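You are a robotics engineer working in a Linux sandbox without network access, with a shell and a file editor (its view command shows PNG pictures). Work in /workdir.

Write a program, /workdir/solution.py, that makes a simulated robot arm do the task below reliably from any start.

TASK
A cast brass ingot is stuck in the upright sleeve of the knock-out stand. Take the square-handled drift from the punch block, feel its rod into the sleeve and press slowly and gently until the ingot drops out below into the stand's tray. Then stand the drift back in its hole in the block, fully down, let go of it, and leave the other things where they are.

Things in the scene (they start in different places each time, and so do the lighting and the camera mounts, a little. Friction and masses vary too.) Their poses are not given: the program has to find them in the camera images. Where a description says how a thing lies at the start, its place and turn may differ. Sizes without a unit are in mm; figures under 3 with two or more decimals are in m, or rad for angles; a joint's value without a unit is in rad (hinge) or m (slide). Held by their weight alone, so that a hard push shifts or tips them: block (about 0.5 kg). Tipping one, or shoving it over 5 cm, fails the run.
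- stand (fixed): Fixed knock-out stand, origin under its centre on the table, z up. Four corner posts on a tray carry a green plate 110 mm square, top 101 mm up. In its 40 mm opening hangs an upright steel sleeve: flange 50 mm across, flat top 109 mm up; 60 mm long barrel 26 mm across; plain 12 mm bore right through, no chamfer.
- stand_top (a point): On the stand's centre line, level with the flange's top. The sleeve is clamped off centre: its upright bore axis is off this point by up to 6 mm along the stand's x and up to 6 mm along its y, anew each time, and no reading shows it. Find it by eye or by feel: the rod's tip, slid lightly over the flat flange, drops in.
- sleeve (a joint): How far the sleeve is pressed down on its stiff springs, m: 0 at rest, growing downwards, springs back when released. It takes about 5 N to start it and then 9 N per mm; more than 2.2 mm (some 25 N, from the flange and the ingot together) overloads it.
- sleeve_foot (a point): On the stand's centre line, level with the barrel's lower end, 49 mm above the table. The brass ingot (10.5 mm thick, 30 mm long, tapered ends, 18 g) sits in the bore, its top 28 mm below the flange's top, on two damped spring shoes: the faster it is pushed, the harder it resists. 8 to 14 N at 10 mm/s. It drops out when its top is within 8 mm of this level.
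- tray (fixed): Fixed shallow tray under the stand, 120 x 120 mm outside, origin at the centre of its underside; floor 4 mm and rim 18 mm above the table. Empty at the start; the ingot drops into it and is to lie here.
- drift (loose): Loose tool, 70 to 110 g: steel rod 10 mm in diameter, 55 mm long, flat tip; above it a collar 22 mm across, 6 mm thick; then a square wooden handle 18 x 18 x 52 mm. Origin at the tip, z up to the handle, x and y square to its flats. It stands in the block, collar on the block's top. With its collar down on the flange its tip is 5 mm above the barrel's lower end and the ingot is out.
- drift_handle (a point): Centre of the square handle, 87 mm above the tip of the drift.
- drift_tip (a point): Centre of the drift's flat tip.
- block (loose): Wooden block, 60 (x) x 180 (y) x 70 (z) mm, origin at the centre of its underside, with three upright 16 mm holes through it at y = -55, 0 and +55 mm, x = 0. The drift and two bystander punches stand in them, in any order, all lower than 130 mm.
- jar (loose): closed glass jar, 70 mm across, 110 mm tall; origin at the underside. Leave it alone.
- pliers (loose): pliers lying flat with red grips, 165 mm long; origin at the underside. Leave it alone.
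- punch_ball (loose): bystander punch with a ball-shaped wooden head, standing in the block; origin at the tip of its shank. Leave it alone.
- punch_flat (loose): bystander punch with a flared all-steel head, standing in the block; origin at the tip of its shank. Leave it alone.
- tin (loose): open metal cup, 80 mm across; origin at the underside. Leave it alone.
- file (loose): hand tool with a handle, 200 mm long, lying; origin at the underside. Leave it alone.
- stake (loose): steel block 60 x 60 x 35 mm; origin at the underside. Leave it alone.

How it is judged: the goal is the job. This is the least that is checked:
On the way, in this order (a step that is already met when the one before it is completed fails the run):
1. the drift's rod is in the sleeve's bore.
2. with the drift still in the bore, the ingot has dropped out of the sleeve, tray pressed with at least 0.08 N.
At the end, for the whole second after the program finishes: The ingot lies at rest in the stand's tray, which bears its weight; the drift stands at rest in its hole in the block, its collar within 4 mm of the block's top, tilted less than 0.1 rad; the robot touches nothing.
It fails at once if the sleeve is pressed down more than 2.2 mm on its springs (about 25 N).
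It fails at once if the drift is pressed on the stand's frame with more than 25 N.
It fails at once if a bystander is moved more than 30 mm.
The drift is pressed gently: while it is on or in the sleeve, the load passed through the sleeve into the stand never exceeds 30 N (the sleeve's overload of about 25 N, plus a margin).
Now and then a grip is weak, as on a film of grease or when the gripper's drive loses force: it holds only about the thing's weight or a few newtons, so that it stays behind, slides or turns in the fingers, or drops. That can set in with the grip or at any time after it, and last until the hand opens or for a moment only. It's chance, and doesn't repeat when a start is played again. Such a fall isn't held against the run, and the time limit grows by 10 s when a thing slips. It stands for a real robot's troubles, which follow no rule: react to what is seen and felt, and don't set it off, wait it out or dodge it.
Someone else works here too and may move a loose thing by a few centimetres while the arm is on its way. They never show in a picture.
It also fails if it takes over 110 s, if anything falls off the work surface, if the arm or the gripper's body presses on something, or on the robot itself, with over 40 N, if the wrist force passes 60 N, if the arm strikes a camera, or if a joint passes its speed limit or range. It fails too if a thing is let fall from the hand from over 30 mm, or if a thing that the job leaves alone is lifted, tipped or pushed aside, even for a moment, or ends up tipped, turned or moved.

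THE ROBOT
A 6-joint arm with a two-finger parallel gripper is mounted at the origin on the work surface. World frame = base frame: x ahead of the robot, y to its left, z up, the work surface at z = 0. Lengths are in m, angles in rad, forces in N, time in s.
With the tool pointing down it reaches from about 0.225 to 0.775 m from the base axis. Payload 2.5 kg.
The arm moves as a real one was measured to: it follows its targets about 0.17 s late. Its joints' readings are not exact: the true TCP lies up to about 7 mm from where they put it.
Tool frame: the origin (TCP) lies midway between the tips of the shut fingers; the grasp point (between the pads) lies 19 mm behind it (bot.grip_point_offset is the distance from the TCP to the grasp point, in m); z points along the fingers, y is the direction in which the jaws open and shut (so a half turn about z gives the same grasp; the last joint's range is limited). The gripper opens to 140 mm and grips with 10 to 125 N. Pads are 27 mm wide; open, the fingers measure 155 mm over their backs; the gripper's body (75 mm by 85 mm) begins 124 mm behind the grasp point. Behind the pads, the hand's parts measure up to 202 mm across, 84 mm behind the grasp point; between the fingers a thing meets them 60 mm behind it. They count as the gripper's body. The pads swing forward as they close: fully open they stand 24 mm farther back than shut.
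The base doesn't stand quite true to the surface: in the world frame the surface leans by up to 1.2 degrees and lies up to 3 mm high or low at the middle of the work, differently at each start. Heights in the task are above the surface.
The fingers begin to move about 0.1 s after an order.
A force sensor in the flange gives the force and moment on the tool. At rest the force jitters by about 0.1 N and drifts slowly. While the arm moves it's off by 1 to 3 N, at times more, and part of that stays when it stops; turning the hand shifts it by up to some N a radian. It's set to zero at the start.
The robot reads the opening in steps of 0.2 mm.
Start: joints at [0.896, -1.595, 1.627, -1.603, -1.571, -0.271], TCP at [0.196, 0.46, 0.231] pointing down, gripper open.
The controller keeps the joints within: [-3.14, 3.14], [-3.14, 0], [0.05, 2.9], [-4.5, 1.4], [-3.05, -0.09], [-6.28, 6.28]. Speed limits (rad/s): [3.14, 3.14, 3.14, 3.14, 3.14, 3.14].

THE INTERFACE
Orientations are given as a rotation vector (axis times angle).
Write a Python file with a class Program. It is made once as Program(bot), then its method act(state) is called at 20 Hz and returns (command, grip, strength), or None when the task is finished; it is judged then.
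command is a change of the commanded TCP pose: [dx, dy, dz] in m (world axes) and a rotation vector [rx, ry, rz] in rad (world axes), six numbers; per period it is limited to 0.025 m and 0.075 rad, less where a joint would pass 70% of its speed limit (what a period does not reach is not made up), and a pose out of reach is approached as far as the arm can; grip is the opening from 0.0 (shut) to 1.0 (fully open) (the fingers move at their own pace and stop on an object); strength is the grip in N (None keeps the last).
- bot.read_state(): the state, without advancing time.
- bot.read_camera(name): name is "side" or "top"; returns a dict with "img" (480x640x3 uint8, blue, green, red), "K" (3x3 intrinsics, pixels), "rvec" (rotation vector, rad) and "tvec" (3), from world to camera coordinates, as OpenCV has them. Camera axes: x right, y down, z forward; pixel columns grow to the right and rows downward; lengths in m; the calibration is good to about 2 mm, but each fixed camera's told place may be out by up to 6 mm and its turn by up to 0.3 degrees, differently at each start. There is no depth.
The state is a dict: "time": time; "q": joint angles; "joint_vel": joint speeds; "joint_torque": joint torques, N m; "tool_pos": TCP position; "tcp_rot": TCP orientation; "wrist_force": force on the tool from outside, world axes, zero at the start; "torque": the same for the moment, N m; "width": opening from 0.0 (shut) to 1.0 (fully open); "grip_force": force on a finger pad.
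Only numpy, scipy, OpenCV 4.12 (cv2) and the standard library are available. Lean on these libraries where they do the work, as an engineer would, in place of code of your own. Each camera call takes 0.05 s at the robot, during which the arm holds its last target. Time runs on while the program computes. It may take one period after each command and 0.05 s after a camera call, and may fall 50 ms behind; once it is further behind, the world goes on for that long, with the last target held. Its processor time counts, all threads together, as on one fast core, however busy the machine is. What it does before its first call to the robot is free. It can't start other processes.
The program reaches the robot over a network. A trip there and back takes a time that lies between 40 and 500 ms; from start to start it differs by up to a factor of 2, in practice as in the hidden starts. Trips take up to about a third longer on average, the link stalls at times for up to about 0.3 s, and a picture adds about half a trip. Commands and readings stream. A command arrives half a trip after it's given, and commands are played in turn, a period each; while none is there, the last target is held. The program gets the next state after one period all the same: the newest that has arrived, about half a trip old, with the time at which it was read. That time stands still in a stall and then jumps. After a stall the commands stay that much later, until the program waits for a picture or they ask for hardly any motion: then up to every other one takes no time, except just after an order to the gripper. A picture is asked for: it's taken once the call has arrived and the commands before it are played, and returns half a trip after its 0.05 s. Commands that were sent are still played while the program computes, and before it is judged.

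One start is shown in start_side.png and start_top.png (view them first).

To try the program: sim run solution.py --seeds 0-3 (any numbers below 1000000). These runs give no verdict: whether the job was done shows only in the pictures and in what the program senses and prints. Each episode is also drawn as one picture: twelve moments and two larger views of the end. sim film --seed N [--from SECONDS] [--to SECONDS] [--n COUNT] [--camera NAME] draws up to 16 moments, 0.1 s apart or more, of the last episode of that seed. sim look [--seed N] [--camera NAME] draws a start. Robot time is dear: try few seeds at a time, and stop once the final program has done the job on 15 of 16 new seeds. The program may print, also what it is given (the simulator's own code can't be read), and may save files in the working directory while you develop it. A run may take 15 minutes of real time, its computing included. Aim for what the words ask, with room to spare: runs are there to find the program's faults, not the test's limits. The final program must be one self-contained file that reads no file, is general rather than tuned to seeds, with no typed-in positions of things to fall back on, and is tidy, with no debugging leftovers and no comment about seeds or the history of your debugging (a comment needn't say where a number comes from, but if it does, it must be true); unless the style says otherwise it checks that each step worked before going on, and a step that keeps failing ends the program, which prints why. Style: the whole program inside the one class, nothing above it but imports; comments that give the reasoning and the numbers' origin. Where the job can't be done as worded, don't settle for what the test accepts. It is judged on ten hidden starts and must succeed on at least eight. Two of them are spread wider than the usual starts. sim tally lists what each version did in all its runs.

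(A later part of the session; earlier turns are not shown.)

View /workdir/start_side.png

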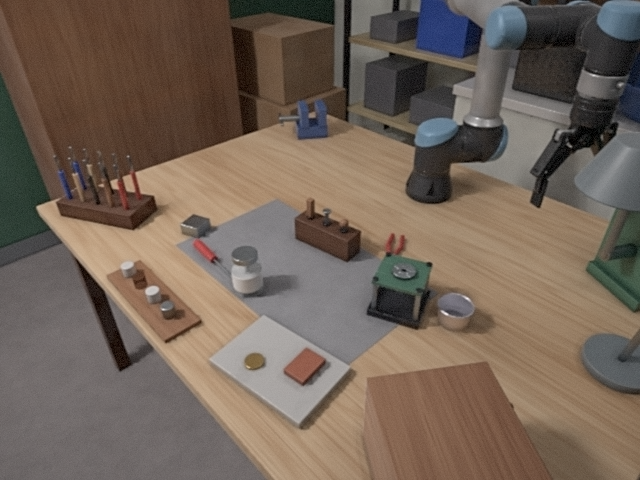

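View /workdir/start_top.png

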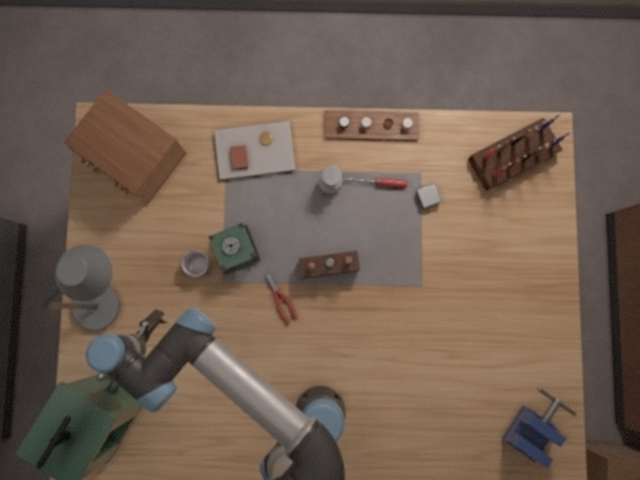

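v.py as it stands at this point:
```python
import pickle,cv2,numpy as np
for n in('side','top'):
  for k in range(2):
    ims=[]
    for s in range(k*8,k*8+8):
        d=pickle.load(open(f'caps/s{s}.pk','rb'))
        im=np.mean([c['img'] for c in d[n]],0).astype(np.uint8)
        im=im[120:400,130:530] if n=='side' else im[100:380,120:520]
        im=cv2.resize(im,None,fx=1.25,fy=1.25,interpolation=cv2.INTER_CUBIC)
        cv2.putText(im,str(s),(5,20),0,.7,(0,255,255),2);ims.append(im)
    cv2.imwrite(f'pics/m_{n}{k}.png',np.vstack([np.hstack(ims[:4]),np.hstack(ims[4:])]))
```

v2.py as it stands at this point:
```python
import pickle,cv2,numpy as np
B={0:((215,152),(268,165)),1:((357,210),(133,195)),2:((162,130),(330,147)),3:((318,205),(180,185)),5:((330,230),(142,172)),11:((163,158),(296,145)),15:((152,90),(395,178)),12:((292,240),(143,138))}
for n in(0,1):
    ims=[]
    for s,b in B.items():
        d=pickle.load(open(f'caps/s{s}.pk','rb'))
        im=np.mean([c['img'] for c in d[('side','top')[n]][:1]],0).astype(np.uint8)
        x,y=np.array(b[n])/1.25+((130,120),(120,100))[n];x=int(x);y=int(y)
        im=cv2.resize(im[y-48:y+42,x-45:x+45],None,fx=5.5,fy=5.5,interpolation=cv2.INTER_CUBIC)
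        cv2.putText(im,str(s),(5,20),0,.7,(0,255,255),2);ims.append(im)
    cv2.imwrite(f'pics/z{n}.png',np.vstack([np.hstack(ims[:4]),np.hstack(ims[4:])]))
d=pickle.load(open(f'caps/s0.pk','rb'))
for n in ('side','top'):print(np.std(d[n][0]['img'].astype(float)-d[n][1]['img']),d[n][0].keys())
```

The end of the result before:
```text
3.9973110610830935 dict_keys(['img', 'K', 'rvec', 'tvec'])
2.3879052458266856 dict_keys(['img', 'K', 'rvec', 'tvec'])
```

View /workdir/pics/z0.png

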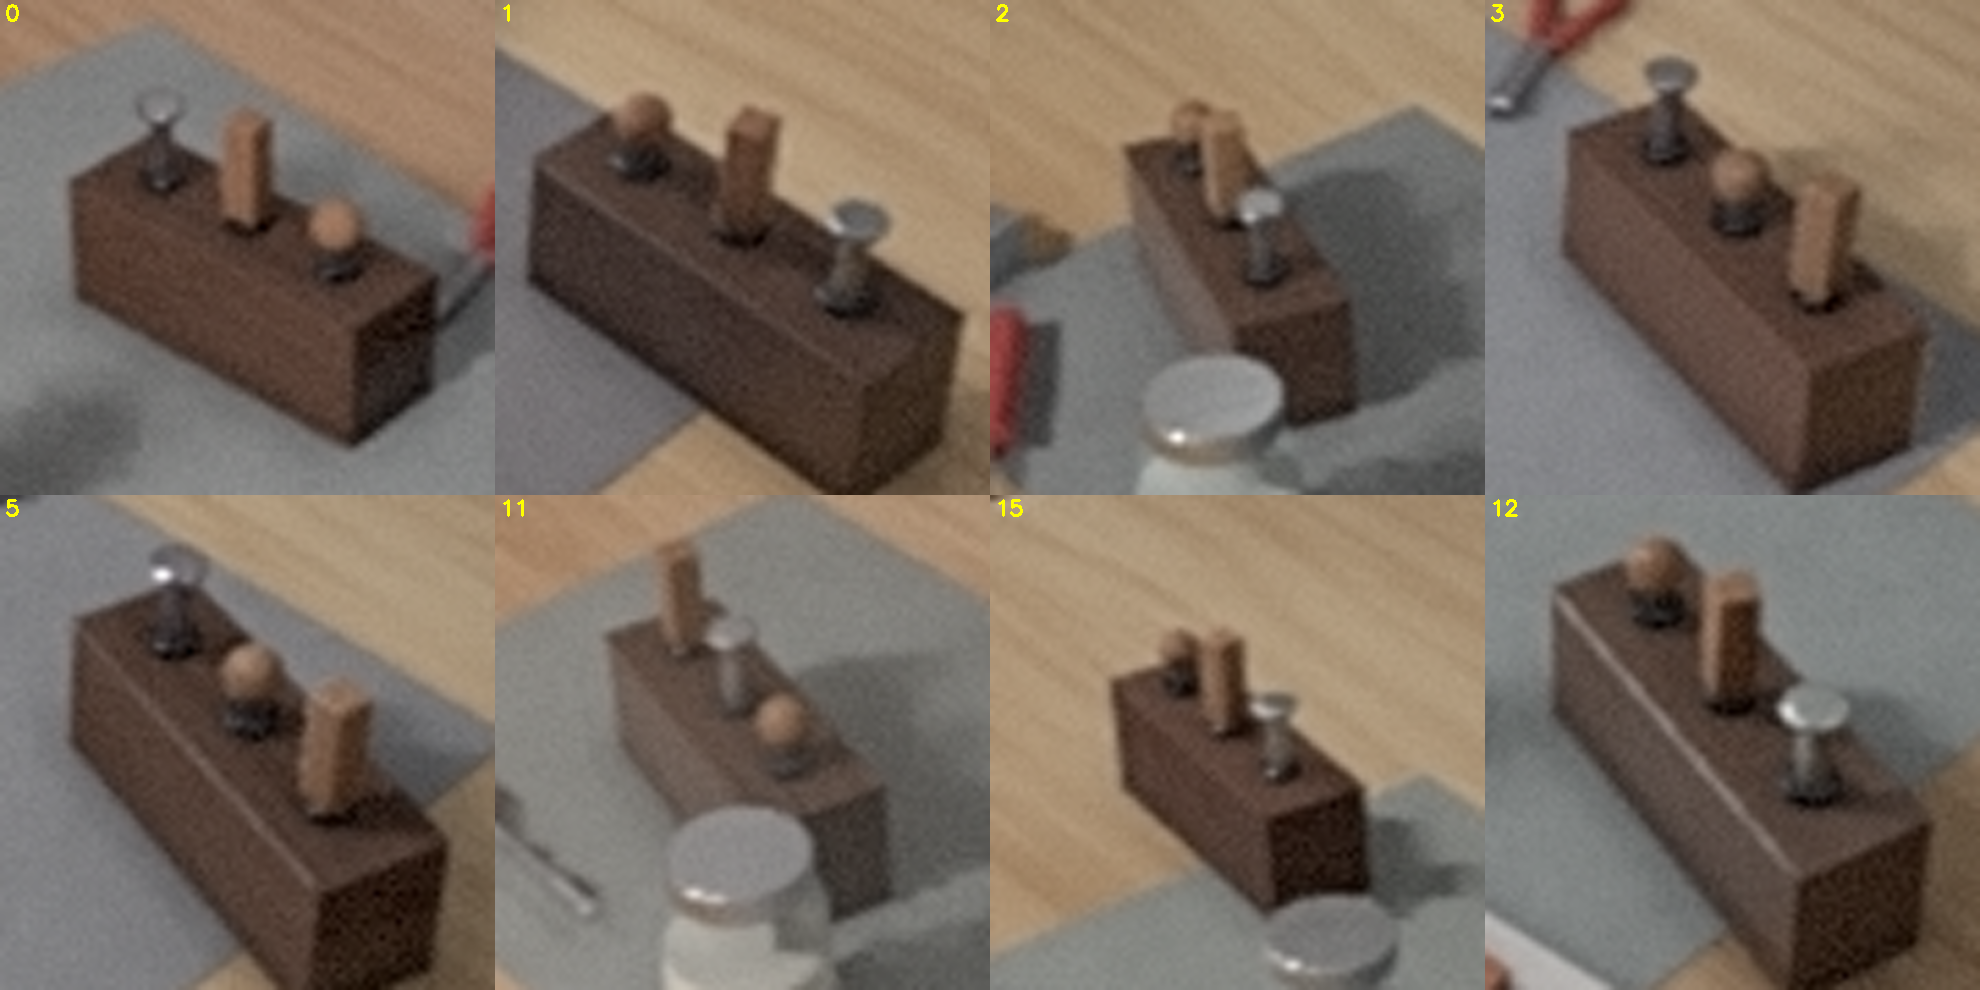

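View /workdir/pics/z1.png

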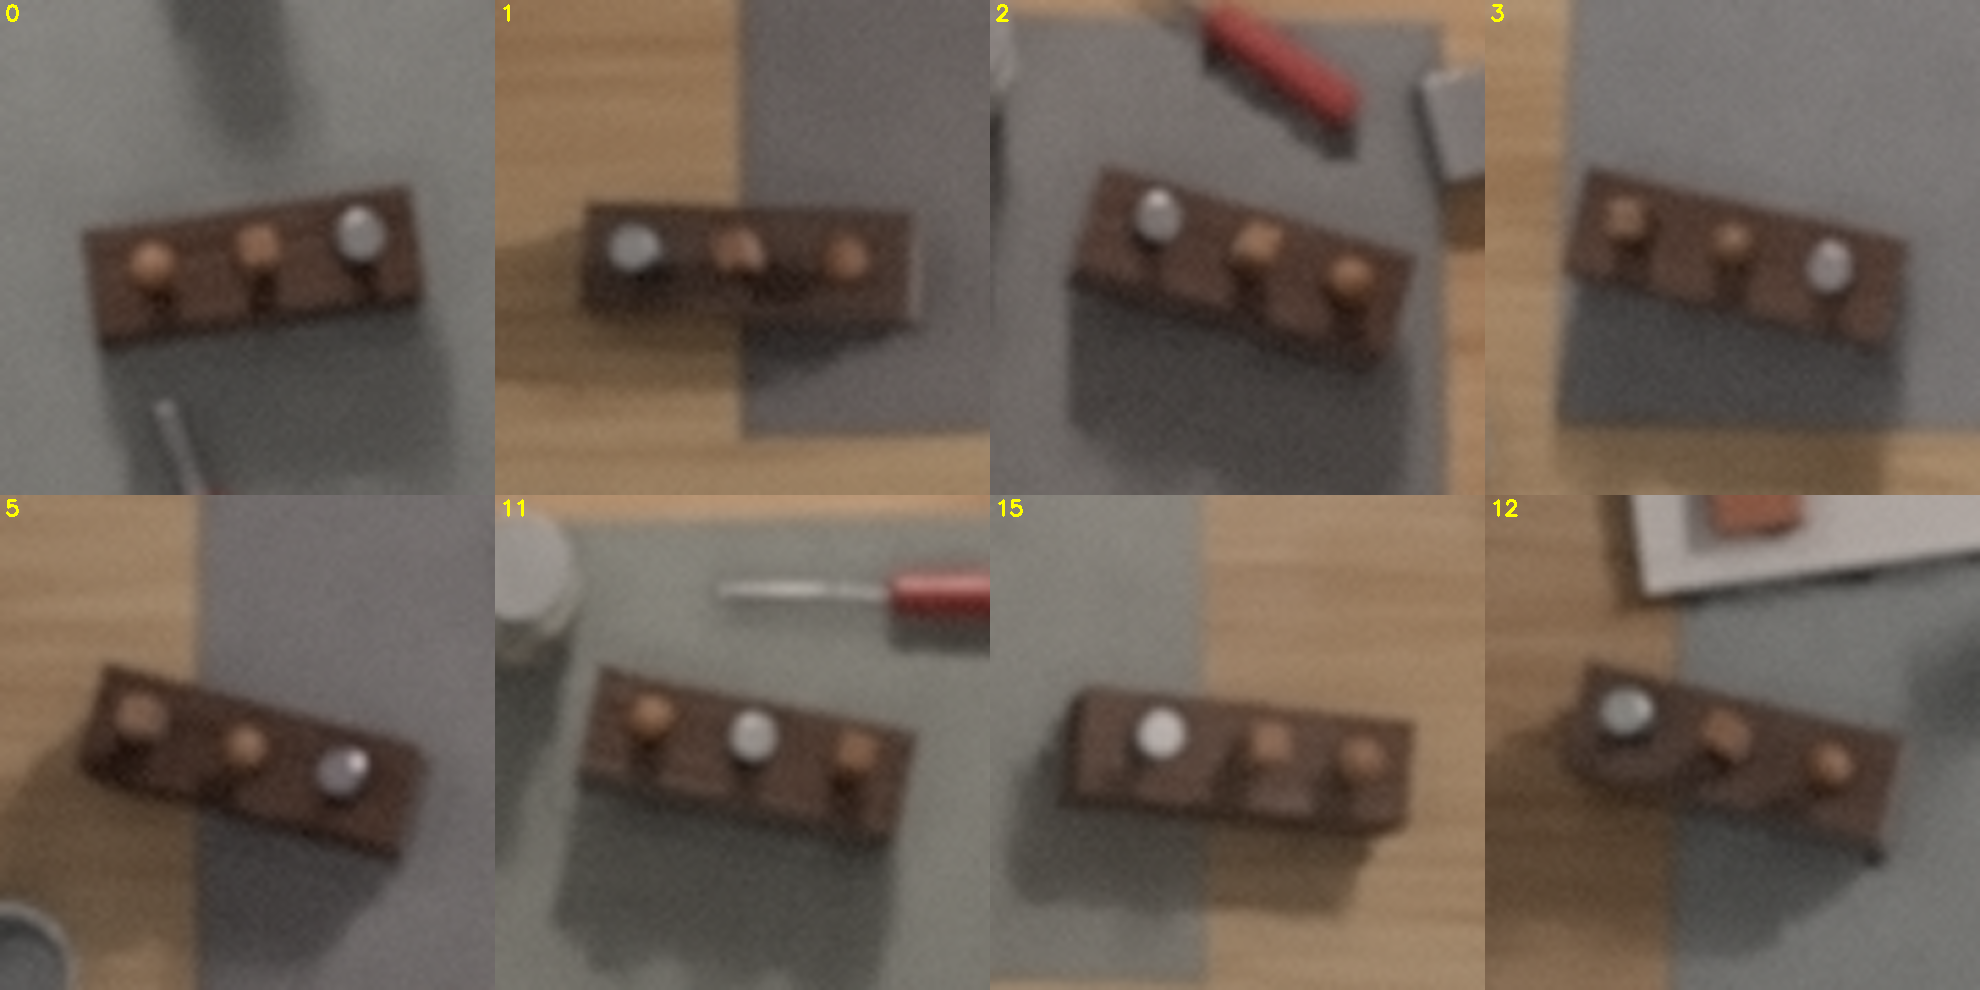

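```bash
cd /workdir; cat > v3.py <<'E'
import pickle,cv2,numpy as np
B={0:((320,205),(153,172)),1:((218,118),(298,198)),2:((262,180),(207,158)),3:((210,128),(315,185)),5:((220,128),(302,200)),11:((265,215),(173,145)),15:((262,170),(227,168)),12:((148,128),(313,133))}
for n in(0,1):
    ims=[]
    for s,b in B.items():
        d=pickle.load(open(f'caps/s{s}.pk','rb'))
        im=np.mean([c['img'] for c in d[('side','top')[n]][:1]],0).astype(np.uint8)
        x,y=np.array(b[n])/1.25+((130,120),(120,100))[n];x=int(x);y=int(y)
        im=cv2.resize(im[y-40:y+40,x-40:x+40],None,fx=6,fy=6,interpolation=cv2.INTER_CUBIC)
        cv2.putText(im,str(s),(5,20),0,.7,(0,255,255),2);ims.append(im)
    cv2.imwrite(f'pics/z{n}.png',np.vstack([np.hstack(ims[:4]),np.hstack(ims[4:])]))
E
python3 v3.py
```

View /workdir/pics/z0.png

View /workdir/pics/z1.png

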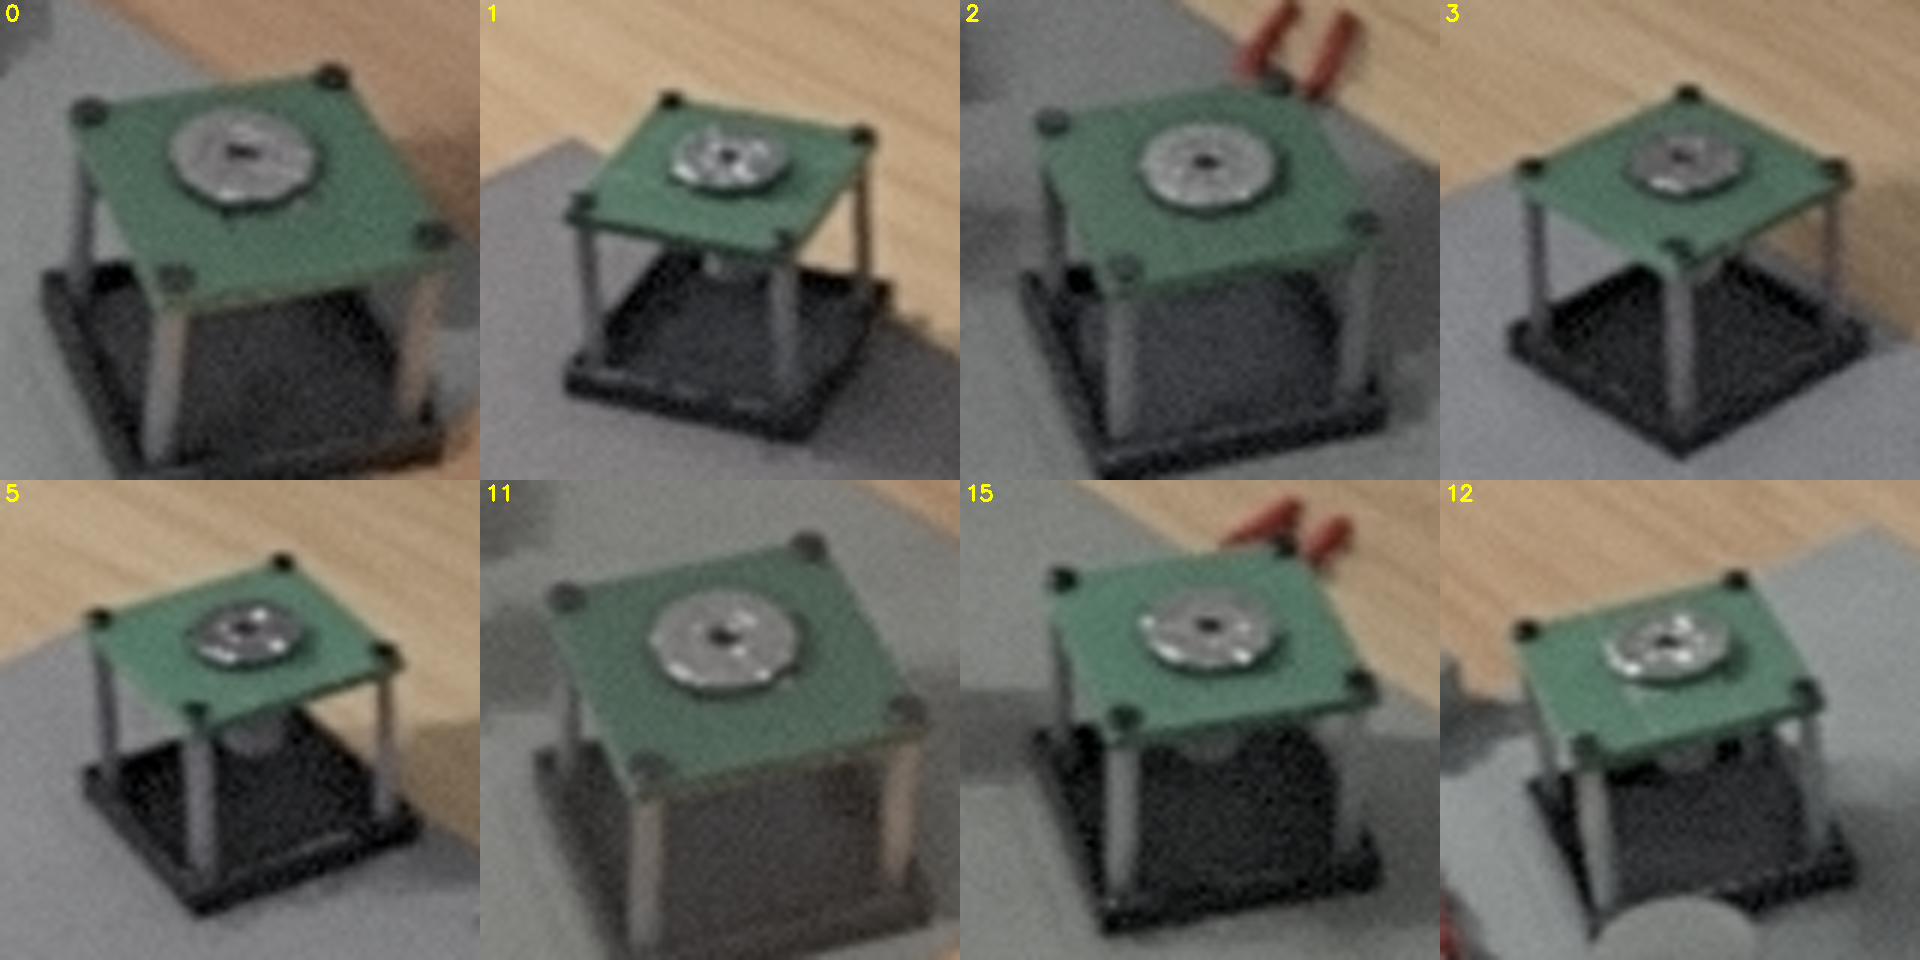

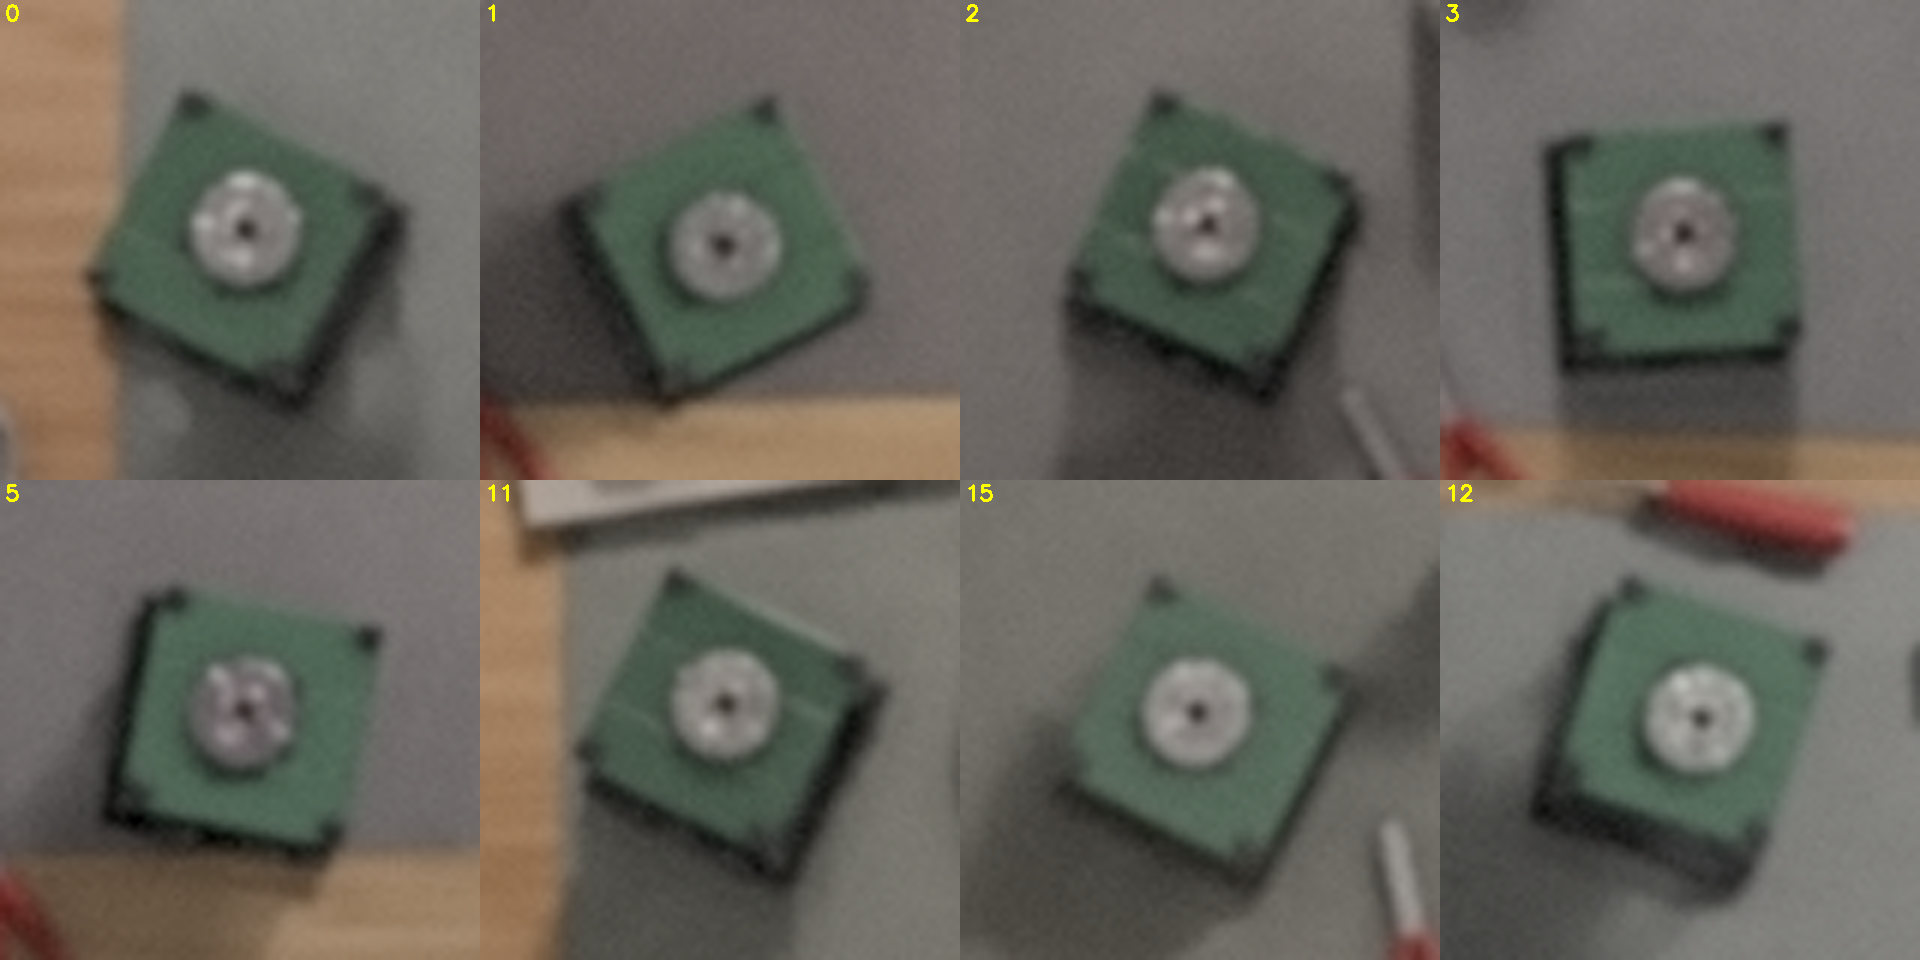

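```bash
cd /workdir; cat > vis.py <<'E'
import numpy as np, cv2
from scipy import ndimage, optimize
from scipy.spatial.transform import Rotation as Rot
class V:
    def view(self, shots):
        c=shots[0]
        R=cv2.Rodrigues(np.asarray(c['rvec'],float))[0]
        return dict(img=np.mean([s['img'] for s in shots],0,dtype=np.float32),K=np.asarray(c['K'],float),R=R,C=-R.T@np.ravel(c['tvec']))
    @staticmethod
    def project(cam,P):
        q=(np.asarray(P)-cam['C'])@cam['R'].T@cam['K'].T
        return q[...,:2]/q[...,2:]
    @staticmethod
    def on_plane(cam,px,z):
        d=cam['R'].T@np.linalg.solve(cam['K'],[px[0],px[1],1.])
        return cam['C']+d*(z-cam['C'][2])/d[2]
    @staticmethod
    def sample(img,px):
        flat=np.asarray(px,np.float32).reshape(-1,px.shape[-2],2)
        out=cv2.remap(img,flat,None,cv2.INTER_LINEAR,borderMode=cv2.BORDER_REPLICATE)
        return out.reshape(px.shape[:-1]+img.shape[2:])
    def plan_view(self,cam,centre,half,step):
        x=centre[0]+np.arange(-half[0],half[0]+step/2,step);y=centre[1]+np.arange(-half[1],half[1]+step/2,step)
        P=np.stack(np.meshgrid(x,y,[centre[2]],indexing='ij'),-1)[:,:,0]
        return self.sample(cam['img'],self.project(cam,P)),P
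    @staticmethod
    def green(img):
        return (img[...,1]-(img[...,0]+img[...,2])/2)/(img.sum(-1)/3+10)
    def find_bore(self,cam,centre,half):
        img,P=self.plan_view(cam,centre,half,.002)
        g=np.clip((img[...,1]-np.maximum(img[...,0],img[...,2]))/(img.mean(-1)+10),0,.15)/.15
        r=np.hypot(*np.mgrid[-23:24,-23:24])*.002
        disc,ring=r<.021,(r>.031)&(r<.046)
        score=cv2.filter2D(g,-1,ring/ring.sum()-disc/disc.sum())
        i=np.unravel_index(score.argmax(),score.shape)
        img,Q=self.plan_view(cam,P[i],(.02,.02),.0005)
        L=np.log(img.mean(-1)+5)
        L=np.minimum(L,np.median(L))
        spot=cv2.GaussianBlur(L,(0,0),6)
        inner=np.linalg.norm(Q-P[i],axis=-1)<.011
        c=Q[inner][spot[inner].argmin()]
        for _ in range(5):
            d=np.linalg.norm(Q-c,axis=-1)
            lum=img.mean(-1)
            base=np.percentile(lum[(d>.009)&(d<.014)],30)
            w=np.clip(base-lum-.15*(base-lum[d<.004].min()),0,None)*(d<.009)
            c=(Q*w[...,None]).sum((0,1))/w.sum()
        return c,score[i],P[i]
    def find_block(self,cam):
        img,P=self.plan_view(cam,(.5,0,.07),(.36,.62),.004)
        L=np.log(img[...,1]+5)
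        u,v=np.mgrid[-27:28,-27:28]*.004
        best=(-1,)
        for yaw in np.arange(-90,90,5)*np.pi/180:
            a,b=u*np.cos(yaw)+v*np.sin(yaw),v*np.cos(yaw)-u*np.sin(yaw)
            out=np.maximum(abs(a)-.03,abs(b)-.09)
            dots=np.hypot(a,np.minimum(abs(b),abs(abs(b)-.055)))<.012
            inside,ring=(out<0)&~dots,(out>.002)&(out<.014)
            T=np.float32(ring|dots)
            m=np.float32(inside|ring|dots)
            s=cv2.matchTemplate(L,T,cv2.TM_CCOEFF_NORMED,mask=m)
            s=np.nan_to_num(s,posinf=0)
            i=np.unravel_index(s.argmax(),s.shape)
            if s[i]>best[0]:best=(s[i],P[i[0]+27,i[1]+27],yaw)
        return best
    def block_edges(self,cam,pose):
        """points on the block's outline as this camera sees it, with outward normals, block frame"""
        R=Rot.from_euler('z',pose[3]).as_matrix()
        eye=(cam['C']-pose[:3])@R+[0,0,.035]
        h=np.array([.03,.09,.035]);pts=[];tan=[]
        for k in range(3):
            i,j=(k+1)%3,(k+2)%3
            for si in(-1,1):
                for sj in(-1,1):
                    if (si*eye[i]>h[i])!=(sj*eye[j]>h[j]):
                        t=np.arange(-h[k]+.005,h[k]-.004,.004)
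                        p=np.zeros((len(t),3));p[:,k]=t;p[:,i]=si*h[i];p[:,j]=sj*h[j]
                        pts.append(p-[0,0,.035]);tan.append(np.tile(np.eye(3)[k],(len(t),1)))
        return np.vstack(pts),np.vstack(tan)
    def fit_block(self,cam,pose,reach=(7,4,2.5)):
        pose=np.array(pose,float)
        img=cv2.GaussianBlur(cam['img'],(0,0),.6)
        for r in reach:
            pts,tan=self.block_edges(cam,pose)
            def px(p,pts=pts): return self.project(cam,Rot.from_euler('z',p[2]).apply(pts)+[p[0],p[1],pose[2]])
            x0=pose[[0,1,3]]
            a=px(x0);t=px(x0,pts+.001*tan)-a
            n=np.c_[t[:,1],-t[:,0]]/np.linalg.norm(t,axis=1)[:,None]
            n*=np.sign(((a-a.mean(0))*n).sum(1))[:,None]
            s=np.arange(-r-1,r+1.01,.25)
            prof=self.sample(img,a[:,None]+s[None,:,None]*n[:,None])
            step=prof[:,8:]-prof[:,:-8];s=s[4:-4]
            gain=np.linalg.norm(step,axis=-1)*(step[...,1]>-2)/(prof[:,:-8].mean(-1)+15)
            gain=ndimage.uniform_filter1d(gain,3,axis=0)
            k=gain.argmax(1);w=np.minimum(gain.max(1),.5)
            mag=np.linalg.norm(step,axis=-1)*(abs(s[None]-s[k][:,None])<1.3)
            mag=np.clip(mag-.6*mag.max(1,keepdims=True),0,None)+1e-9
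            edge=a+n*((mag*s).sum(1)/mag.sum(1))[:,None]
            def res(x): return np.r_[2*w*(((px(x)-edge)*n).sum(1)+x[3]),x[3]*2]
            fit=optimize.least_squares(res,np.r_[x0,0],loss='cauchy',f_scale=r/7,x_scale=[.002,.002,.03,1],max_nfev=12)
            pose[[0,1,3]]=fit.x[:3]
        good=np.mean((abs(fit.fun[:-1])<1.6*w)&(w>.12))
        return pose,good,fit.x[3],edge
E
cat > t1.py <<'E'
import pickle,time
from vis import *
v=V();ims=[]
for s in range(16):
    d=pickle.load(open(f'caps/s{s}.pk','rb'))
    top,side=v.view(d['top'][:1]),v.view(d['side'][:1])
    t=time.process_time()
    b,sc,f=v.find_bore(top,(.5,0,.109),(.36,.62));b2,sc2,f2=v.find_bore(side,b,(.08,.08))
    bb=v.find_bore(v.view(d['side'][1:2]),b,(.08,.08))[0]
    t1=time.process_time()
    k=v.find_block(top);t2=time.process_time()
    p,g,e,E=v.fit_block(top,np.r_[k[1],k[2]]);p2,g2,e2,E2=v.fit_block(side,p,(10,7,4,2.5));t3=time.process_time()
    np.set_printoptions(precision=1,suppress=True)
    print(s,b*1e3,(b2-b)[:2]*1e3,(b2-bb)[:2]*1e3,(b2-f2)[:2]*1e3,'%.2f %.2f|%.2f'%(sc,sc2,k[0]),p*[1e3,1e3,1e3,57.3],(p2-p)*[1e3,1e3,1e3,57.3],'%.2f %.2f e %.2f %.2f t %.2f %.2f %.2f'%(g,g2,e,e2,t1-t,t2-t1,t3-t2))
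    for cam,pp,EE in((top,p,E),(side,p2,E2)):
        c=v.project(cam,pp[:3]).astype(int)-[48,40];im=cv2.resize(cam['img'][c[1]:c[1]+96,c[0]:c[0]+96],None,fx=2.6,fy=2.6).astype(np.uint8)
        for q in v.project(cam,Rot.from_euler('z',pp[3]).apply(v.block_edges(cam,pp)[0])+pp[:3]):
            cv2.circle(im,tuple(((q-c+.5)*2.6-.5).round().astype(int)),0,(0,255,255))
        ims.append(im)
cv2.imwrite('pics/z0.png',np.vstack([np.hstack(ims[i:i+8]) for i in range(0,32,8)]))
E
python3 t1.py
```

View /workdir/pics/z0.png

```text
0 [524.7 233.9 109. ] [-9.9 -4.6] [-0.1  0. ] [-3.9 -4.6] 0.99 0.89|0.69 [706.4 509.3  70.   55.3] [-4.7  6.9  0.   6.4] 0.56 0.00 e -1.33 -0.53 t 0.05 0.23 0.03
1 [445.  -83.6 109. ] [  6.8 -13.4] [0.1 0.1] [-3.2 -3.4] 1.00 0.86|0.55 [468.8 311.9  70.   -2.5] [  4.6 -16.2   0.   -1.1] 0.66 0.91 e -0.70 -0.40 t 0.04 0.23 0.03
2 [558.7 110.6 109. ] [3.2 8.4] [-0.   0.1] [-0.8 -3.6] 0.99 0.87|0.60 [705.  512.3  70.   55.5] [-15.   -7.2   0.    0.3] 0.75 0.10 e -1.92 0.17 t 0.04 0.22 0.03
3 [ 471. -120.  109.] [1.7 9.7] [0.  0.2] [-2.3 -6.3] 0.99 0.85|0.62 [699.3 503.2  70.   56.3] [-12.1  -3.1   0.   -0.5] 0.69 0.10 e -1.79 0.00 t 0.03 0.22 0.03
4 [541.5  99.2 109. ] [ 0.4 -9.1] [-0.1 -0.1] [-1.6 -3.1] 0.99 0.94|0.62 [685.9 519.3  70.   54.8] [ -3.4 -12.7   0.   -1.9] 0.58 0.08 e -1.75 -0.75 t 0.03 0.22 0.03
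5 [ 440.5 -106.3  109. ] [9.3 7.4] [ 0.  -0.3] [-2.7 -4.6] 0.99 0.91|0.58 [516.1 273.2  70.  -16.6] [-0.4 -1.8  0.   1.4] 0.94 0.90 e -0.04 -0.37 t 0.04 0.22 0.02
6 [467.3 224.7 109. ] [-0.7  5.5] [-0.2 -0.2] [-4.7 -4.5] 0.90 0.92|0.66 [716.3 493.8  70.   55.2] [ 10.7  15.4   0.  -12.5] 0.55 0.20 e -1.78 -0.02 t 0.03 0.22 0.03
7 [543.6 -77.4 109. ] [-1.2  3.1] [-0.2 -0.3] [-3.2 -4.9] 0.98 0.73|0.67 [703.4 508.3  70.   55.9] [-13.9  -1.5   0.   -3.5] 0.57 0.02 e -1.44 -0.06 t 0.04 0.22 0.03
8 [498.2 154.5 109. ] [-4.8 -1.3] [0. 0.] [-4.8 -3.3] 0.97 0.83|0.63 [696.8 499.8  70.   55.5] [  1.1  -1.8   0.  -10.1] 0.51 0.01 e -1.42 -0.00 t 0.03 0.22 0.03
9 [ 480.  -100.7  109. ] [3.3 5.8] [-0.1 -0. ] [-6.7 -6.2] 1.00 0.74|0.64 [736.7 494.1  70.   55.2] [-0.4  2.8  0.  -0.6] 0.67 0.00 e -2.23 0.05 t 0.04 0.23 0.03
10 [568.9 131.4 109. ] [-1.   0.8] [0.  0.1] [-1.  -3.2] 0.94 0.82|0.62 [698.4 512.   70.   55.2] [ -3.3  -3.1   0.  -11.6] 0.58 0.02 e -1.74 -0.05 t 0.03 0.23 0.03
11 [581.  212.9 109. ] [15.3 -1.2] [0.1 0.1] [-0.7 -3.2] 0.99 0.80|0.65 [688.1 512.7  70.   55.9] [-1.6 -9.3  0.  -0.9] 0.75 0.09 e -2.15 0.61 t 0.03 0.23 0.03
12 [ 607.5 -138.7  109. ] [ -1.8 -14.5] [-0.1  0.2] [-3.8 -6.5] 0.96 0.70|0.56 [726.7 499.8  70.   54.3] [ 1.4  4.1  0.  -7.2] 0.22 0.04 e -1.54 -0.02 t 0.03 0.22 0.03
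13 [ 466.  -176.1  109. ] [-17.3 -14.8] [-0.2  0.3] [-3.3 -6.8] 0.99 0.69|0.59 [745.1 501.8  70.   54.7] [-5.6  6.9  0.  -3.9] 0.34 0.01 e -1.85 -0.04 t 0.03 0.22 0.03
14 [ 490.5 -120.1  109. ] [ 7.  -5.9] [0.1 0. ] [-1.  -3.9] 0.98 0.87|0.64 [724.9 499.4  70.   55.4] [ 8.2  5.4  0.  -1. ] 0.57 0.17 e -2.18 0.52 t 0.03 0.22 0.03
15 [513.1  93.9 109. ] [2.5 3.4] [-0.  0.] [-1.5 -0.6] 0.94 0.87|0.59 [726.5 497.7  70.   55.7] [ 1.8 12.4  0.  -3.6] 0.18 0.06 e -2.00 -0.02 t 0.03 0.22 0.03
Traceback (most recent call last):
  File "/workdir/t1.py", line 20, in <module>
    cv2.imwrite('pics/z0.png',np.vstack([np.hstack(ims[i:i+8]) for i in range(0,32,8)]))
                                         ~~~~~~~~~^^^^^^^^^^^^
ValueError: all the input array dimensions except for the concatenation axis must match exactly, but along dimension 0, the array at index 0 has size 250 and the array at index 5 has size 231
```

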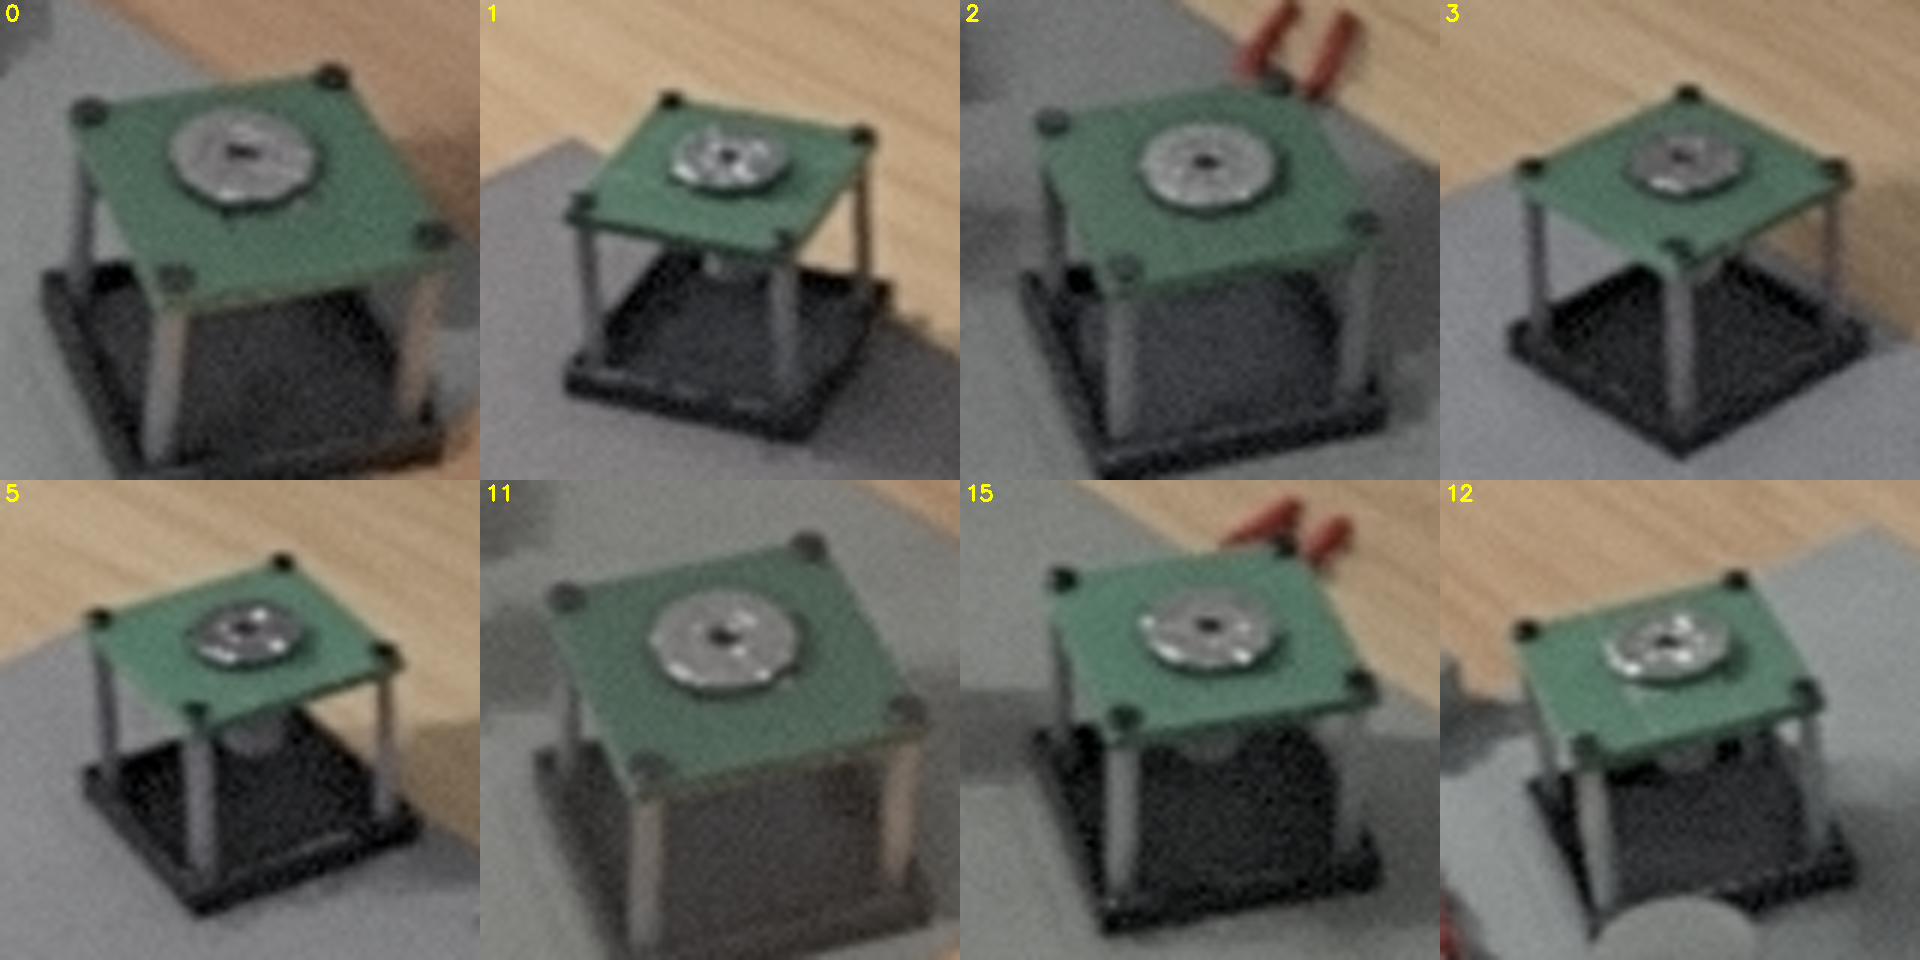

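```bash
cd /workdir; python3 - <<'E'
s=open('vis.py').read()
a=s.index("    def find_block");b=s.index("    def block_edges")
s=s[:a]+'''    def find_block(self,cam):
        img,P=self.plan_view(cam,(.5,0,.07),(.40,.70),.003)
        img=cv2.GaussianBlur(img,(0,0),.7)
        L=np.log(img.mean(-1)+5)
        red=(img[...,2]-img[...,1])/(img.mean(-1)+10)
        dark=(cv2.medianBlur(L,5)<np.median(L)-.25)&(cv2.blur(red,(5,5))>.08)
        cand=np.argwhere(cv2.morphologyEx(np.uint8(dark),cv2.MORPH_CLOSE,np.ones((13,13),np.uint8))[::2,::2])*2.
        cand=cand[np.hypot(*P[tuple(cand.astype(int).T)][:,:2].T)<.8]
        head=cv2.dilate(L,np.ones((3,3),np.uint8))
        face=np.array([(x,y) for x in(-.021,.021) for y in(-.078,-.055,-.028,0,.028,.055,.078)]+[(0,y) for y in(-.08,-.028,.028,.08)])
        rim=np.array([(x,y) for x in(-.04,.04) for y in(-.075,-.045,-.015,.015,.045,.075)]+[(x,y) for y in(-.1,.1) for x in(-.02,0,.02)])
        holes=np.array([(0,-.055),(0,0),(0,.055)])
        best=(-9,)
        for yaw in np.radians(np.arange(-90,90,5)):
            R=np.array([[np.cos(yaw),np.sin(yaw)],[-np.sin(yaw),np.cos(yaw)]])/.003
            def at(im,pts): return self.sample(im,(cand[:,None]+pts@R)[...,::-1])
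            inner=at(L,face);level=inner.mean(1)
            s=np.minimum(at(head,holes).min(1)-level,.4)+np.minimum(at(L,rim)-level[:,None],.4).mean(1)-2*inner.std(1)+2*np.minimum(at(red,face),.2).mean(1)
            i=s.argmax()
            if s[i]>best[0]:best=(s[i],P[tuple(cand[i].astype(int))],yaw)
        return best
'''+s[b:]
open('vis.py','w').write(s)
E
python3 t1.py
```

View /workdir/pics/z0.png

```text
0 [524.7 233.9 109. ] [-9.9 -4.6] [-0.1  0. ] [-3.9 -4.6] 0.99 0.89|0.68 [538.5 -33.6  70.    7.6] [-4.5 -1.9  0.   0.9] 1.00 0.90 e -0.13 -0.52 t 0.04 0.08 0.02
1 [445.  -83.6 109. ] [  6.8 -13.4] [0.1 0.1] [-3.2 -3.4] 1.00 0.86|0.78 [468.8 312.   70.   -2.5] [  4.6 -16.3   0.   -1.1] 0.66 0.91 e -0.69 -0.40 t 0.03 0.07 0.03
2 [558.7 110.6 109. ] [3.2 8.4] [-0.   0.1] [-0.8 -3.6] 0.99 0.87|0.61 [ 590.4 -187.4   70.   -15.9] [-5.6 20.2  0.   1.6] 0.90 0.49 e -0.01 -1.77 t 0.04 0.07 0.03
3 [ 471. -120.  109.] [1.7 9.7] [0.  0.2] [-2.3 -6.3] 0.99 0.85|0.73 [469.7 200.7  70.  -11.9] [2.6 7.6 0.  0. ] 0.88 0.87 e -0.27 -0.41 t 0.03 0.08 0.03
4 [541.5  99.2 109. ] [ 0.4 -9.1] [-0.1 -0.1] [-1.6 -3.1] 0.99 0.94|0.68 [ 503.1 -260.    70.   -10.7] [ 0.8 -8.4  0.  -0.5] 0.53 0.90 e 0.04 -0.13 t 0.03 0.08 0.03
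5 [ 440.5 -106.3  109. ] [9.3 7.4] [ 0.  -0.3] [-2.7 -4.6] 0.99 0.91|0.75 [516.  272.9  70.  -16.6] [-0.3 -1.5  0.   1.4] 0.92 0.90 e -0.03 -0.37 t 0.03 0.07 0.02
6 [467.3 224.7 109. ] [-0.7  5.5] [-0.2 -0.2] [-4.7 -4.5] 0.90 0.92|0.77 [515.8 -93.5  70.   -5.5] [-1.   8.6  0.  -0.4] 0.82 0.85 e -0.11 -0.27 t 0.03 0.09 0.02
7 [543.6 -77.4 109. ] [-1.2  3.1] [-0.2 -0.3] [-3.2 -4.9] 0.98 0.73|0.37 [563.2 556.9  70.   39.1] [ 2.5 -3.9  0.   3.3] 0.10 0.07 e 0.01 0.05 t 0.03 0.07 0.03
8 [498.2 154.5 109. ] [-4.8 -1.3] [0. 0.] [-4.8 -3.3] 0.97 0.83|0.76 [ 552.7 -241.1   70.    -4.3] [-6.  -4.8  0.  -0.3] 0.99 0.89 e -0.17 -0.04 t 0.03 0.09 0.02
9 [ 480.  -100.7  109. ] [3.3 5.8] [-0.1 -0. ] [-6.7 -6.2] 1.00 0.74|0.81 [499.6 174.7  70.   13.9] [1.9 3.9 0.  0.9] 0.94 0.90 e 0.05 -0.57 t 0.03 0.07 0.02
10 [568.9 131.4 109. ] [-1.   0.8] [0.  0.1] [-1.  -3.2] 0.94 0.82|0.70 [ 519.7 -216.1   70.    12.4] [ 3.2  3.6  0.  -0.1] 0.76 0.90 e -0.17 -0.50 t 0.03 0.07 0.02
11 [581.  212.9 109. ] [15.3 -1.2] [0.1 0.1] [-0.7 -3.2] 0.99 0.80|0.47 [582.1 -79.8  70.  -12.1] [14.6 -4.1  0.  -0.6] 0.94 0.72 e -0.16 -0.12 t 0.03 0.06 0.02
12 [ 607.5 -138.7  109. ] [ -1.8 -14.5] [-0.1  0.2] [-3.8 -6.5] 0.96 0.70|0.75 [604.9 282.8  70.  -13.7] [ -2.4 -15.1   0.    0.2] 0.72 0.87 e 0.05 -0.11 t 0.03 0.06 0.02
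13 [ 466.  -176.1  109. ] [-17.3 -14.8] [-0.2  0.3] [-3.3 -6.8] 0.99 0.69|0.65 [548.3 157.6  70.  -17. ] [-18.7 -14.3   0.   -0.1] 0.75 0.88 e 0.04 -0.14 t 0.03 0.05 0.02
14 [ 490.5 -120.1  109. ] [ 7.  -5.9] [0.1 0. ] [-1.  -3.9] 0.98 0.87|0.75 [506.8 198.3  70.    7.7] [ 8.5 -5.5  0.  -0.9] 0.75 0.90 e -0.24 -0.45 t 0.03 0.06 0.02
15 [513.1  93.9 109. ] [2.5 3.4] [-0.  0.] [-1.5 -0.6] 0.94 0.87|0.49 [ 497.3 -312.4   70.    -5.2] [7.3 9.1 0.  0. ] 0.98 0.78 e -0.10 -0.61 t 0.03 0.05 0.02
```

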